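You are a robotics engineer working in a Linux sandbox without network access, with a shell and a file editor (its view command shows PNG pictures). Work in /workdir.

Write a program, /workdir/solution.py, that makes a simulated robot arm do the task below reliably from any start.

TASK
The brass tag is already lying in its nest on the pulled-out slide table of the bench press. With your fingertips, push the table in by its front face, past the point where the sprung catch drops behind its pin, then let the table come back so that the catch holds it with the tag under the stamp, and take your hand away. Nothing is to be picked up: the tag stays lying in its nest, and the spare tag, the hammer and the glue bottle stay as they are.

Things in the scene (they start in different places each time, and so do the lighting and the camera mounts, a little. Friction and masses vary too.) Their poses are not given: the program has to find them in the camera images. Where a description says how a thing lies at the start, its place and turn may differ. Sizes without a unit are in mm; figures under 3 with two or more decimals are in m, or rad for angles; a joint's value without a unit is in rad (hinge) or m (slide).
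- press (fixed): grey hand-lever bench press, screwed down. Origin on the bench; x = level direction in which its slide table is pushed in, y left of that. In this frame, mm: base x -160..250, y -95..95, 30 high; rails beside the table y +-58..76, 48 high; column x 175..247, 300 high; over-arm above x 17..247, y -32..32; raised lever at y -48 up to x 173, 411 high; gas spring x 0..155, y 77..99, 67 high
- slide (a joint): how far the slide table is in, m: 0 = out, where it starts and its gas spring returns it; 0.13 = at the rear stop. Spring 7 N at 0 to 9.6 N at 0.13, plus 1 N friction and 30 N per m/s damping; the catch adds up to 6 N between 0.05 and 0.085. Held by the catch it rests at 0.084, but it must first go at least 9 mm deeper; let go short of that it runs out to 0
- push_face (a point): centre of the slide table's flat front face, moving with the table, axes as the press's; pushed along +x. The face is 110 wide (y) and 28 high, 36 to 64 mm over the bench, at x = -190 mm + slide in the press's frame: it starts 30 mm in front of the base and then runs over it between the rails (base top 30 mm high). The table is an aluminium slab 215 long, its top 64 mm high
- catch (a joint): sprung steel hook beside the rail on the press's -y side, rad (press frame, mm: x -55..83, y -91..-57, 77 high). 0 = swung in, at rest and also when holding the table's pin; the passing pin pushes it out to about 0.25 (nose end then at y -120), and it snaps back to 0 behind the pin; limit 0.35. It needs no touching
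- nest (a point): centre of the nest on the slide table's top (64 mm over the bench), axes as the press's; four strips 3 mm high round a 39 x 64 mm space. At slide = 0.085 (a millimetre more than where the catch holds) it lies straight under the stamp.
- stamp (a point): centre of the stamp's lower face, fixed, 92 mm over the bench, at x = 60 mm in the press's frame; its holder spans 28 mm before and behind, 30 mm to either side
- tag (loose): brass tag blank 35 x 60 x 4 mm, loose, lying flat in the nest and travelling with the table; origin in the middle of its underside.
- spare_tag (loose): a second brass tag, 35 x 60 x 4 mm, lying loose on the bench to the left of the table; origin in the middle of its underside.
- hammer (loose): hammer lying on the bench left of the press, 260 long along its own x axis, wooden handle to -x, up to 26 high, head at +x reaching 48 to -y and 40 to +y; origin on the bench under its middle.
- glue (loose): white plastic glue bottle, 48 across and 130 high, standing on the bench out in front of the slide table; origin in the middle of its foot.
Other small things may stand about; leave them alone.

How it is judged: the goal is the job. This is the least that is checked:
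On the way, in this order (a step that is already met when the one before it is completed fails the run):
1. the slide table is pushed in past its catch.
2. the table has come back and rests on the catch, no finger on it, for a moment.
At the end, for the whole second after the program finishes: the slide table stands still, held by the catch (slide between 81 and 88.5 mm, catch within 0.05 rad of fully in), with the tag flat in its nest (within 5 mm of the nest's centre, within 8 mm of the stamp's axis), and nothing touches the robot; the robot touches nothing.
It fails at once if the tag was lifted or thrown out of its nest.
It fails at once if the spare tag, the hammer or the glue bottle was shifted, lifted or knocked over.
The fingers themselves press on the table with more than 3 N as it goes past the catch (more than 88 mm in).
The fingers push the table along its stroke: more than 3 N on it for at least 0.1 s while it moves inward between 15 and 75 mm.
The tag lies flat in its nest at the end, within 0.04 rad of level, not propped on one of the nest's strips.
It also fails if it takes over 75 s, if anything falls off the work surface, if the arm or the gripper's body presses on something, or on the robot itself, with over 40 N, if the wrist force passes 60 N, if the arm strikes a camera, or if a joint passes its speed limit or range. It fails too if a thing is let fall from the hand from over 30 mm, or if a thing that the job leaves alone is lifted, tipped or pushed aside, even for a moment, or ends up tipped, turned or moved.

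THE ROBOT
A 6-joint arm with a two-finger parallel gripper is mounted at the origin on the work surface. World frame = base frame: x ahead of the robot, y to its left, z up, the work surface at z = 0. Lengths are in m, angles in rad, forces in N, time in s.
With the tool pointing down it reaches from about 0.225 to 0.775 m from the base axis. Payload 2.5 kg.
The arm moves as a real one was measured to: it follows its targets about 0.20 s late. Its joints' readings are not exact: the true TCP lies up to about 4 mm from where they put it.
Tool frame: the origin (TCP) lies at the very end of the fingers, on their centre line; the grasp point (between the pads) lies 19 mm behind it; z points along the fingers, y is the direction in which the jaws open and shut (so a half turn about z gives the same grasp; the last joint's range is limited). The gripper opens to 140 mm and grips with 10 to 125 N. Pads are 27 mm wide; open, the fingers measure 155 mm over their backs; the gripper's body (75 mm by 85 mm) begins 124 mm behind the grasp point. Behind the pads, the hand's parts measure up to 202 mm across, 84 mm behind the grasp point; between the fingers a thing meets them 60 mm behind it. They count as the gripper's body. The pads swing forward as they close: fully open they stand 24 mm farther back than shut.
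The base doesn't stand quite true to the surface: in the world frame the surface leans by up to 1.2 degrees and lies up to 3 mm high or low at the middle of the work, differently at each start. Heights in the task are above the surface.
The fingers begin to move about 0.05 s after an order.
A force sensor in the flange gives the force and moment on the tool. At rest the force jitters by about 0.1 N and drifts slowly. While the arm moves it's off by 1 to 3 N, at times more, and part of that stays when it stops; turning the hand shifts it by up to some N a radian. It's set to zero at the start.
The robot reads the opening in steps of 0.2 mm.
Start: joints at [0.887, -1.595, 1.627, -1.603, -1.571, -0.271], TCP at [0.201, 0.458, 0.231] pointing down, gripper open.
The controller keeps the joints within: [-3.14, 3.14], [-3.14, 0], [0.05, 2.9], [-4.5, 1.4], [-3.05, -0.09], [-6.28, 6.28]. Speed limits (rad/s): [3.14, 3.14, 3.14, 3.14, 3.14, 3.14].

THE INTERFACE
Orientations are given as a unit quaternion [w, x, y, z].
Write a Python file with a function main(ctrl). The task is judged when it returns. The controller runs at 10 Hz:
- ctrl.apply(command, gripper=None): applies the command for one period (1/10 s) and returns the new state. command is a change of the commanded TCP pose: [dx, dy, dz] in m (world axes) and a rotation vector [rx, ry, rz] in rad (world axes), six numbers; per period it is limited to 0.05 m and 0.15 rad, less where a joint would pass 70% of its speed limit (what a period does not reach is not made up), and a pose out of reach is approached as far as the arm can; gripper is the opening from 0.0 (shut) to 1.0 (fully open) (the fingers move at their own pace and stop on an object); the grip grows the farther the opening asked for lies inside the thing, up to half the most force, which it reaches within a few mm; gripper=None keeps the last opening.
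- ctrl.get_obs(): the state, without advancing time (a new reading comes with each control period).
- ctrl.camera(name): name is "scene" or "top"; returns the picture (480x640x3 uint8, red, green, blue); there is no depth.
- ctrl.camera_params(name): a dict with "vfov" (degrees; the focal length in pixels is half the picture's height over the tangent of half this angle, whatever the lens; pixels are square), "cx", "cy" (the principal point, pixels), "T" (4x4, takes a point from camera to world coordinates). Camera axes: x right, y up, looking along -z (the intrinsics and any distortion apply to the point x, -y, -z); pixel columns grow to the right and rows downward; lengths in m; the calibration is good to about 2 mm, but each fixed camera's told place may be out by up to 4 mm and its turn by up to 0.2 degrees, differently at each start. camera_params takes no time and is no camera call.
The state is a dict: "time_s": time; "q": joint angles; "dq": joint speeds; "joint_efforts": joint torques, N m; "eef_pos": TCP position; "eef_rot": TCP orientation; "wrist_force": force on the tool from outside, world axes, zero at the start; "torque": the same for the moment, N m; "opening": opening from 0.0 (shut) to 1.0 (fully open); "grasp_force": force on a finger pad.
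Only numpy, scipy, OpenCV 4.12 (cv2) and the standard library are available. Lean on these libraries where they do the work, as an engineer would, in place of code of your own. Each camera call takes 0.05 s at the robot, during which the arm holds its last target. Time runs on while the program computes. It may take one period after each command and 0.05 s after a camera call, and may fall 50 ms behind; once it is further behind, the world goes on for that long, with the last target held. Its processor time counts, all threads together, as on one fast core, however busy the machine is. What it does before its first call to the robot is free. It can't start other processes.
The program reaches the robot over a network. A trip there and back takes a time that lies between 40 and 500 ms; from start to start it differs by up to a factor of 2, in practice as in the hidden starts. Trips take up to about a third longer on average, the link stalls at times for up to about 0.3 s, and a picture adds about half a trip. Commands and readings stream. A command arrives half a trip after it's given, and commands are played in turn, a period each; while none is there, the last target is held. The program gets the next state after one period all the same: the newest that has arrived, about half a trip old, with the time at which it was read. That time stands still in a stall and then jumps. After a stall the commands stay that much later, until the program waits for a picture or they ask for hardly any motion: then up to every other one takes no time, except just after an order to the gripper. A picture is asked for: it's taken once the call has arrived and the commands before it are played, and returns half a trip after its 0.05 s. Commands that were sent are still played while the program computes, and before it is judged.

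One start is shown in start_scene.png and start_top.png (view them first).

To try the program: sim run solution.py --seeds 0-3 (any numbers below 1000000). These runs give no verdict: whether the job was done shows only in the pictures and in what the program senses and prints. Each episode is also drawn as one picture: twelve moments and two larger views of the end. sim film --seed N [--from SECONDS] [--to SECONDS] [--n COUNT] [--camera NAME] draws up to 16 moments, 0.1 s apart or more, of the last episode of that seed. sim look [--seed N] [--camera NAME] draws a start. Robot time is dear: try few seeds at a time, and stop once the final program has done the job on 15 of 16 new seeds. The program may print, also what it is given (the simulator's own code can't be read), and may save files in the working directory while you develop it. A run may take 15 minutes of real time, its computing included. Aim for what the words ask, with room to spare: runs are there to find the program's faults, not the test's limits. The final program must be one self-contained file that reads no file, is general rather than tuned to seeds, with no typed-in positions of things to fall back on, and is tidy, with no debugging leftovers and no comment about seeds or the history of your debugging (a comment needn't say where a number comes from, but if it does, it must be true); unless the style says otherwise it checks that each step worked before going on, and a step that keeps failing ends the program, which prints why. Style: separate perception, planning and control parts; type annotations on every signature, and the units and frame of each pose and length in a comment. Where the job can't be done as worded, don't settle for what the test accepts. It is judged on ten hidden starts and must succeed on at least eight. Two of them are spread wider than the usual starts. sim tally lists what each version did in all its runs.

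View /workdir/start_scene.png

View /workdir/start_top.png

```bash
cd /workdir; ls -la; sim --help; sim run --help; sim look --help; sim film --help; nproc; python3 -V
```

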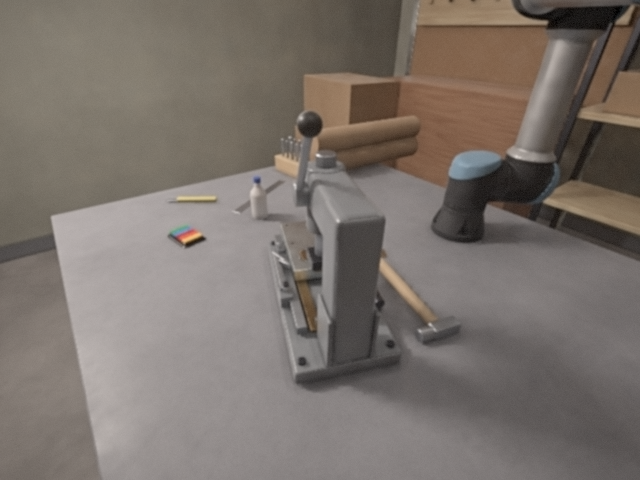

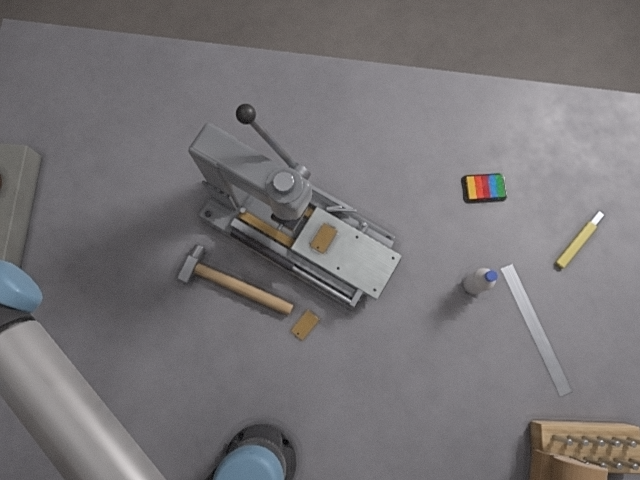

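```text
total 744
drwxr-xr-x  3 agent agent   4096 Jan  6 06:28 .
drwxr-xr-x 23 root  root    4096 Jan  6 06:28 ..
drwxr-xr-x  2 agent agent   4096 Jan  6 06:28 pics
-rw-r--r--  1 agent agent 350211 Jan  1  1970 start_scene.png
-rw-r--r--  1 agent agent 394560 Jan  1  1970 start_top.png
usage: sim [-h] {run,look,film,tally} ...

positional arguments:
  {run,look,film,tally}

options:
  -h, --help            show this help message and exit
usage: sim run [-h] [--seeds SEEDS] [--film] program

positional arguments:
  program

options:
  -h, --help     show this help message and exit
  --seeds SEEDS
  --film
usage: sim look [-h] [--seed SEED] [--camera CAMERA]

options:
  -h, --help       show this help message and exit
  --seed SEED
  --camera CAMERA
usage: sim film [-h] [--seed SEED] [--from START] [--to STOP] [--n N]
                [--camera CAMERA]

options:
  -h, --help       show this help message and exit
  --seed SEED
  --from START
  --to STOP
  --n N
  --camera CAMERA
4
Python 3.13.15
```

```bash
cd /workdir; for s in 1 2 3; do sim look --seed $s --camera top; done; sim look --seed 1; ls -la pics; sim tally; python3 -c "import cv2,scipy;print(cv2.__version__,scipy.__version__)"; python3 -c "import matplotlib"
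```

```text
picture: /workdir/pics/look_1.png
picture: /workdir/pics/look_2.png
picture: /workdir/pics/look_3.png
picture: /workdir/pics/look_4.png
total 1532
drwxr-xr-x 2 agent agent   4096 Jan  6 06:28 .
drwxr-xr-x 3 agent agent   4096 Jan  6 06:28 ..
-rw-r--r-- 1 agent agent 398259 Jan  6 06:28 look_1.png
-rw-r--r-- 1 agent agent 398742 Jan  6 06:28 look_2.png
-rw-r--r-- 1 agent agent 383535 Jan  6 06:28 look_3.png
-rw-r--r-- 1 agent agent 372020 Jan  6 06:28 look_4.png
no runs yet
4.12.0 1.16.1
Traceback (most recent call last):
  File "<string>", line 1, in <module>
    import matplotlib
ModuleNotFoundError: No module named 'matplotlib'
```

```bash
cd /workdir; for s in 4 5 6 7 8 9; do sim look --seed $s --camera top; done; python3 -c "
import cv2,numpy as np
I=[cv2.imread(f'pics/look_{i}.png') for i in (1,2,3,5,6,7,8,9,10)]
print(I[0].shape)
cv2.imwrite('m.png',np.vstack([np.hstack(I[i:i+3]) for i in (0,3,6)]))"
```

View /workdir/m.png

```text
picture: /workdir/pics/look_5.png
picture: /workdir/pics/look_6.png
picture: /workdir/pics/look_7.png
picture: /workdir/pics/look_8.png
picture: /workdir/pics/look_9.png
picture: /workdir/pics/look_10.png
(480, 640, 3)
```

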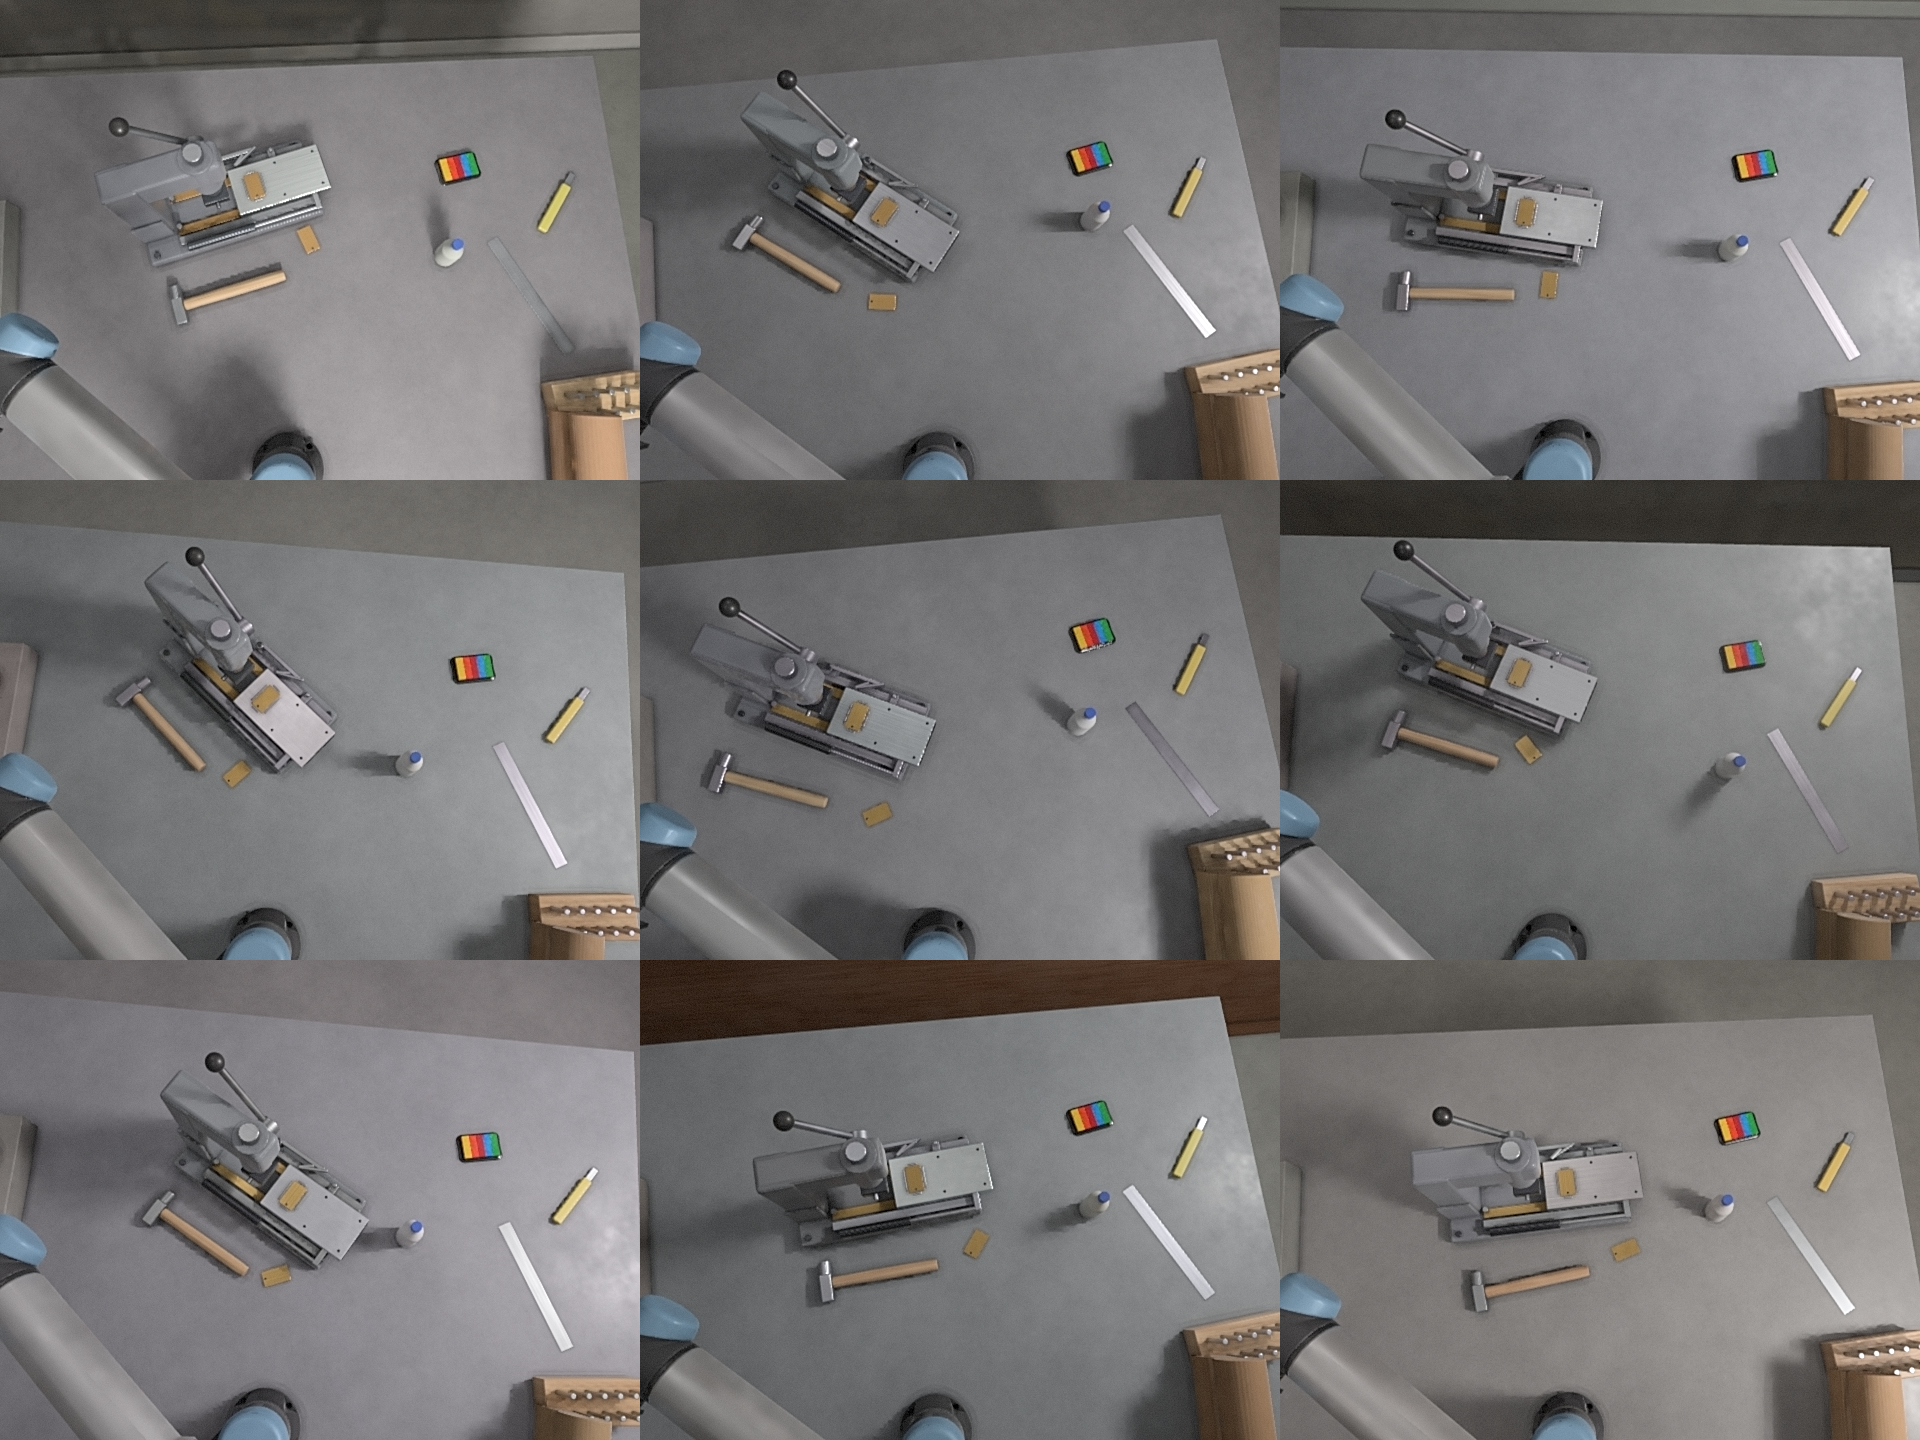

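```bash
cd /workdir; mkdir -p data; cat > cap.py <<'E'
import pickle, glob, numpy as np
def main(ctrl):
    n=len(glob.glob('/workdir/data/cap_*.pkl'))
    d={}
    o=ctrl.get_obs(); print(o)
    for c in ('top','scene'):
        d[c]=ctrl.camera(c); d[c+'_p']=ctrl.camera_params(c); print(d[c+'_p'], ctrl.get_obs()['time_s'])
    d['obs']=o
    k=int(abs(d['top_p']['T'][0][3])*1e7)
    pickle.dump(d,open(f'data/cap_{k}.pkl','wb')); print(k)
E
sim run cap.py --seeds 0-7; ls data
```

```text
seed 0: ran (2.27 s)
  peaks (forces smoothed over 0.04 s; joint_speed as a share of its limit): {'wrist_N': 0.02, 'joint_speed': 0.0}
  printed:
    {'time_s': 0.0, 'q': array([ 0.886668, -1.594512,  1.627248, -1.603488, -1.5708  , -0.271368]), 'dq': array([ 0.0003133 , -0.00028479,  0.00023824, -0.00108962,  0.00043714,
            0.00013422]), 'joint_efforts': array([-3.65428137e-02, -2.31164199e+01, -2.36727085e+01, -2.61465615e+00,
           -2.24358399e-02,  1.64812147e-03]), 'eef_pos': array([0.20058607, 0.45798736, 0.23117984]), 'eef_rot': array([ 8.46188593e-06,  8.37000406e-01,  5.47202266e-01, -2.05666181e-05]), 'wrist_force': array([0., 0., 0.]), 'torque': array([-4.91877605e-05, -6.92087504e-04,  4.18650929e-04]), 'grasp_force': 0.0, 'opening': 1.0006857142857142}
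    {'vfov': 48.09620543853588, 'cx': 314.29580417603984, 'cy': 241.16406866098808, 'T': array([[-0.02334622,  0.97587101, -0.2170961 ,  0.22414731],
           [-0.99964047, -0.02565143, -0.00780602, -0.09173128],
           [-0.01318649,  0.21683581,  0.97611902,  1.19872662],
           [ 0.        ,  0.        ,  0.        ,  1.        ]])} 0.3167
    {'vfov': 71.39752758800563, 'cx': 323.33199774839943, 'cy': 240.35469147407412, 'T': array([[-0.82045803, -0.32021226,  0.47361664,  0.82804767],
           [ 0.5715356 , -0.47966977,  0.66578072,  0.44956413],
           [ 0.01398843,  0.81693391,  0.57656162,  0.5222023 ],
           [ 0.        ,  0.        ,  0.        ,  1.        ]])} 0.825
    2241473
seed 1: ran (2.27 s)
  peaks (forces smoothed over 0.04 s; joint_speed as a share of its limit): {'wrist_N': 0.02, 'joint_speed': 0.0}
  printed:
    {'time_s': 0.0, 'q': array([ 0.886704, -1.594488,  1.6272  , -1.603524, -1.570788, -0.271284]), 'dq': array([-2.08923251e-04,  1.08972803e-04, -5.63768479e-04, -2.48214654e-05,
            7.61967317e-04,  2.60892899e-04]), 'joint_efforts': array([-4.70216757e-01, -2.22738351e+01, -2.37212650e+01, -2.65189008e+00,
           -2.72986764e-02,  3.82121253e-03]), 'eef_pos': array([0.20058607, 0.45802132, 0.23119548]), 'eef_rot': array([-6.34136787e-06,  8.37013539e-01,  5.47182178e-01,  6.20751733e-06]), 'wrist_force': array([0., 0., 0.]), 'torque': array([0.00802169, 0.00534748, 0.00302266]), 'grasp_force': 0.0, 'opening': 1.0006857142857142}
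    {'vfov': 48.09620543853588, 'cx': 314.29580417603984, 'cy': 241.16406866098808, 'T': array([[-0.039416  ,  0.97717869, -0.20872992,  0.2289268 ],
           [-0.99920059, -0.03994096,  0.00170096, -0.0672306 ],
           [-0.00667473,  0.2086301 ,  0.97797184,  1.22273638],
           [ 0.        ,  0.        ,  0.        ,  1.        ]])} 0.3167
    {'vfov': 71.39752758800563, 'cx': 323.33199774839943, 'cy': 240.35469147407412, 'T': array([[-0.80033292, -0.31391067,  0.51081045,  0.83762839],
           [ 0.5992571 , -0.44571577,  0.66500254,  0.43386527],
           [ 0.01892488,  0.83833021,  0.5448342 ,  0.47059183],
           [ 0.        ,  0.        ,  0.        ,  1.        ]])} 0.8083
    2289268
seed 2: ran (2.48 s)
  peaks (forces smoothed over 0.04 s; joint_speed as a share of its limit): {'wrist_N': 0.02, 'joint_speed': 0.0}
  printed:
    {'time_s': 0.0, 'q': array([ 0.886752, -1.594488,  1.627224, -1.603488, -1.570824, -0.27126 ]), 'dq': array([-1.97908522e-04, -1.23630356e-04,  1.50784000e-04,  2.56338457e-04,
            2.59945204e-05, -4.45831062e-04]), 'joint_efforts': array([ 6.74035331e-02, -2.33218175e+01, -2.36591552e+01, -2.60552684e+00,
           -1.97590202e-02, -3.02836383e-03]), 'eef_pos': array([0.20056044, 0.4580069 , 0.23118008]), 'eef_rot': array([ 1.99000853e-05,  8.37006972e-01,  5.47192222e-01, -1.69308701e-05]), 'wrist_force': array([0., 0., 0.]), 'torque': array([-0.00012314,  0.00116538,  0.0008788 ]), 'grasp_force': 0.0, 'opening': 1.0006857142857142}
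    {'vfov': 48.09620543853588, 'cx': 314.29580417603984, 'cy': 241.16406866098808, 'T': array([[-0.09960251,  0.96970385, -0.22305554,  0.21408027],
           [-0.99496664, -0.09953717,  0.01156483, -0.06760238],
           [-0.01098786,  0.22308471,  0.97473713,  1.22053325],
           [ 0.        ,  0.        ,  0.        ,  1.        ]])} 0.4083
    {'vfov': 71.39752758800563, 'cx': 323.33199774839943, 'cy': 240.35469147407412, 'T': array([[-0.815057  , -0.33676807,  0.47145451,  0.84602915],
           [ 0.57912123, -0.44918975,  0.68032873,  0.45287598],
           [-0.01734046,  0.827536  ,  0.56114479,  0.50963476],
           [ 0.        ,  0.        ,  0.        ,  1.        ]])} 0.9917
    2140802
seed 3: ran (2.12 s)
  peaks (forces smoothed over 0.04 s; joint_speed as a share of its limit): {'wrist_N': 0.02, 'joint_speed': 0.0}
  printed:
    {'time_s': 0.0, 'q': array([ 0.886716, -1.594488,  1.6272  , -1.6035  , -1.570752, -0.271296]), 'dq': array([-7.55356393e-05,  1.28074349e-04, -1.08974821e-04,  7.79947612e-04,
           -3.08053909e-04, -2.99366451e-04]), 'joint_efforts': array([ 5.38309181e-01, -2.34985409e+01, -2.36462803e+01, -2.59287801e+00,
            1.66036536e-02, -5.81573645e-04]), 'eef_pos': array([0.20056576, 0.45802516, 0.23119308]), 'eef_rot': array([-1.98613777e-05,  8.37006972e-01,  5.47192222e-01, -1.06806244e-05]), 'wrist_force': array([0., 0., 0.]), 'torque': array([-0.00631503,  0.00098911,  0.00481411]), 'grasp_force': 0.0, 'opening': 1.0006857142857142}
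    {'vfov': 48.09620543853588, 'cx': 314.29580417603984, 'cy': 241.16406866098808, 'T': array([[ 0.02311883,  0.97737906, -0.21022771,  0.20743118],
           [-0.99965759,  0.02002222, -0.01684657, -0.07460129],
           [-0.01225626,  0.2105452 ,  0.97750729,  1.21593049],
           [ 0.        ,  0.        ,  0.        ,  1.        ]])} 0.2917
    {'vfov': 71.39752758800563, 'cx': 323.33199774839943, 'cy': 240.35469147407412, 'T': array([[-0.81101337, -0.34802609,  0.47025009,  0.83633405],
           [ 0.58472168, -0.45621845,  0.67079452,  0.44108439],
           [-0.01891723,  0.81898875,  0.57349766,  0.51077594],
           [ 0.        ,  0.        ,  0.        ,  1.        ]])} 0.675
    2074311
seed 4: ran (2.38 s)
  peaks (forces smoothed over 0.04 s; joint_speed as a share of its limit): {'wrist_N': 0.02, 'joint_speed': 0.0}
  printed:
    {'time_s': 0.0, 'q': array([ 0.886716, -1.594488,  1.627212, -1.603476, -1.570788, -0.271308]), 'dq': array([ 2.44152544e-04,  2.18990166e-04, -5.68110458e-04, -9.26432539e-05,
           -4.14722674e-04, -2.65519181e-05]), 'joint_efforts': array([-3.32111463e-01, -2.23328021e+01, -2.37231922e+01, -2.64880007e+00,
           -2.50910265e-02, -2.17451224e-03]), 'eef_pos': array([0.20056743, 0.45800762, 0.23118478]), 'eef_rot': array([ 2.74480767e-06,  8.37003689e-01,  5.47197244e-01, -2.23833888e-05]), 'wrist_force': array([0., 0., 0.]), 'torque': array([ 0.00112024, -0.00209522,  0.00980458]), 'grasp_force': 0.0, 'opening': 1.0006857142857142}
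    {'vfov': 48.09620543853588, 'cx': 314.29580417603984, 'cy': 241.16406866098808, 'T': array([[ 0.08575305,  0.97304462, -0.2140808 ,  0.22376167],
           [-0.99629306,  0.08521941, -0.01173802, -0.07705438],
           [ 0.00682223,  0.21429379,  0.97674543,  1.22898656],
           [ 0.        ,  0.        ,  0.        ,  1.        ]])} 0.4083
    {'vfov': 71.39752758800563, 'cx': 323.33199774839943, 'cy': 240.35469147407412, 'T': array([[-7.95409881e-01, -3.22988348e-01,  5.12836863e-01,
             8.50040916e-01],
           [ 6.06071792e-01, -4.24341456e-01,  6.72763934e-01,
             4.71451568e-01],
           [ 3.23029483e-04,  8.45939038e-01,  5.33279514e-01,
             4.97237067e-01],
           [ 0.00000000e+00,  0.00000000e+00,  0.00000000e+00,
             1.00000000e+00]])} 0.8833
    2237616
seed 5: ran (2.48 s)
  peaks (forces smoothed over 0.04 s; joint_speed as a share of its limit): {'wrist_N': 0.02, 'joint_speed': 0.0}
  printed:
    {'time_s': 0.0, 'q': array([ 0.886716, -1.594512,  1.627212, -1.603548, -1.570776, -0.271344]), 'dq': array([ 0.00013324,  0.00081128, -0.00021407, -0.00075454,  0.00027391,
           -0.0002787 ]), 'joint_efforts': array([-4.51433606e-02, -2.33358614e+01, -2.36629754e+01, -2.60214249e+00,
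           -3.39886229e-02,  1.89377919e-03]), 'eef_pos': array([0.20057885, 0.45802815, 0.23120354]), 'eef_rot': array([-1.75108146e-05,  8.36993839e-01,  5.47212310e-01,  2.15452094e-05]), 'wrist_force': array([0., 0., 0.]), 'torque': array([-0.00943584, -0.00331869, -0.00080501]), 'grasp_force': 0.0, 'opening': 1.0006857142857142}
    {'vfov': 48.09620543853588, 'cx': 314.29580417603984, 'cy': 241.16406866098808, 'T': array([[-0.10227432,  0.9717167 , -0.21285351,  0.21806384],
           [-0.9945549 , -0.1041902 ,  0.00222723, -0.07686334],
           [-0.02001302,  0.21192229,  0.97708158,  1.20941528],
           [ 0.        ,  0.        ,  0.        ,  1.        ]])} 0.475
    {'vfov': 71.39752758800563, 'cx': 323.33199774839943, 'cy': 240.35469147407412, 'T': array([[-0.83427612, -0.2895551 ,  0.46919207,  0.83342415],
           [ 0.55049525, -0.48474697,  0.67968769,  0.43321076],
           [ 0.0306324 ,  0.82533521,  0.56381153,  0.50826276],
           [ 0.        ,  0.        ,  0.        ,  1.        ]])} 1.0083
    2180638
seed 6: ran (2.02 s)
  peaks (forces smoothed over 0.04 s; joint_speed as a share of its limit): {'wrist_N': 0.02, 'joint_speed': 0.0}
  printed:
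    {'time_s': 0.0, 'q': array([ 0.886668, -1.594524,  1.627212, -1.603512, -1.570836, -0.27126 ]), 'dq': array([-0.00027683,  0.000577  , -0.00095904,  0.00028785, -0.00108193,
            0.00020718]), 'joint_efforts': array([-4.16495866e-01, -2.24970904e+01, -2.37112589e+01, -2.63743792e+00,
           -2.96878132e-02,  1.88128621e-03]), 'eef_pos': array([0.20060848, 0.45799525, 0.23120572]), 'eef_rot': array([1.47141971e-05, 8.37029954e-01, 5.47157067e-01, 1.91946549e-05]), 'wrist_force': array([0., 0., 0.]), 'torque': array([ 0.00116709, -0.00631461,  0.00435416]), 'grasp_force': 0.0, 'opening': 1.0006857142857142}
    {'vfov': 48.09620543853588, 'cx': 314.29580417603984, 'cy': 241.16406866098808, 'T': array([[ 0.02393651,  0.98207556, -0.18696158,  0.26297111],
           [-0.99971241,  0.0237876 , -0.0030402 , -0.08679363],
           [ 0.00146166,  0.18698058,  0.98236252,  1.21646182],
           [ 0.        ,  0.        ,  0.        ,  1.        ]])} 0.2667
    {'vfov': 71.39752758800563, 'cx': 323.33199774839943, 'cy': 240.35469147407412, 'T': array([[-0.81034662, -0.31978638,  0.49099392,  0.83627977],
           [ 0.5857616 , -0.46340249,  0.66493721,  0.44609876],
           [ 0.01488994,  0.826435  ,  0.56283522,  0.50563691],
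           [ 0.        ,  0.        ,  0.        ,  1.        ]])} 0.6167
    2629711
seed 7: ran (2.25 s)
  peaks (forces smoothed over 0.04 s; joint_speed as a share of its limit): {'wrist_N': 0.03, 'joint_speed': 0.0}
  printed:
    {'time_s': 0.0, 'q': array([ 0.88668 , -1.594488,  1.6272  , -1.60356 , -1.570788, -0.271332]), 'dq': array([-0.00023834,  0.00030009,  0.00035148, -0.00053501,  0.00061621,
           -0.00047569]), 'joint_efforts': array([ 2.27096121e-01, -2.35555643e+01, -2.36458377e+01, -2.58557819e+00,
           -1.70360689e-02, -5.71766482e-03]), 'eef_pos': array([0.20060488, 0.4580261 , 0.23119908]), 'eef_rot': array([-1.17923127e-05,  8.37006972e-01,  5.47192222e-01,  2.33624757e-05]), 'wrist_force': array([0., 0., 0.]), 'torque': array([ 0.0074413 , -0.00259372, -0.00687058]), 'grasp_force': 0.0, 'opening': 1.0006857142857142}
    {'vfov': 48.09620543853588, 'cx': 314.29580417603984, 'cy': 241.16406866098808, 'T': array([[ 0.10417896,  0.96588723, -0.23708353,  0.19474102],
           [-0.99452666,  0.09926307, -0.03261224, -0.09645587],
           [-0.00796611,  0.2391834 ,  0.97094173,  1.20093922],
           [ 0.        ,  0.        ,  0.        ,  1.        ]])} 0.3167
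    {'vfov': 71.39752758800563, 'cx': 323.33199774839943, 'cy': 240.35469147407412, 'T': array([[-0.81908331, -0.3325027 ,  0.46748742,  0.81811095],
           [ 0.57333689, -0.44650597,  0.68696231,  0.42866654],
           [-0.0196809 ,  0.83070715,  0.55636165,  0.48894917],
           [ 0.        ,  0.        ,  0.        ,  1.        ]])} 0.8167
    1947410
8 run
cap_1947410.pkl
cap_2074311.pkl
cap_2140802.pkl
cap_2180638.pkl
cap_2237616.pkl
cap_2241473.pkl
cap_2289268.pkl
cap_2629711.pkl
```

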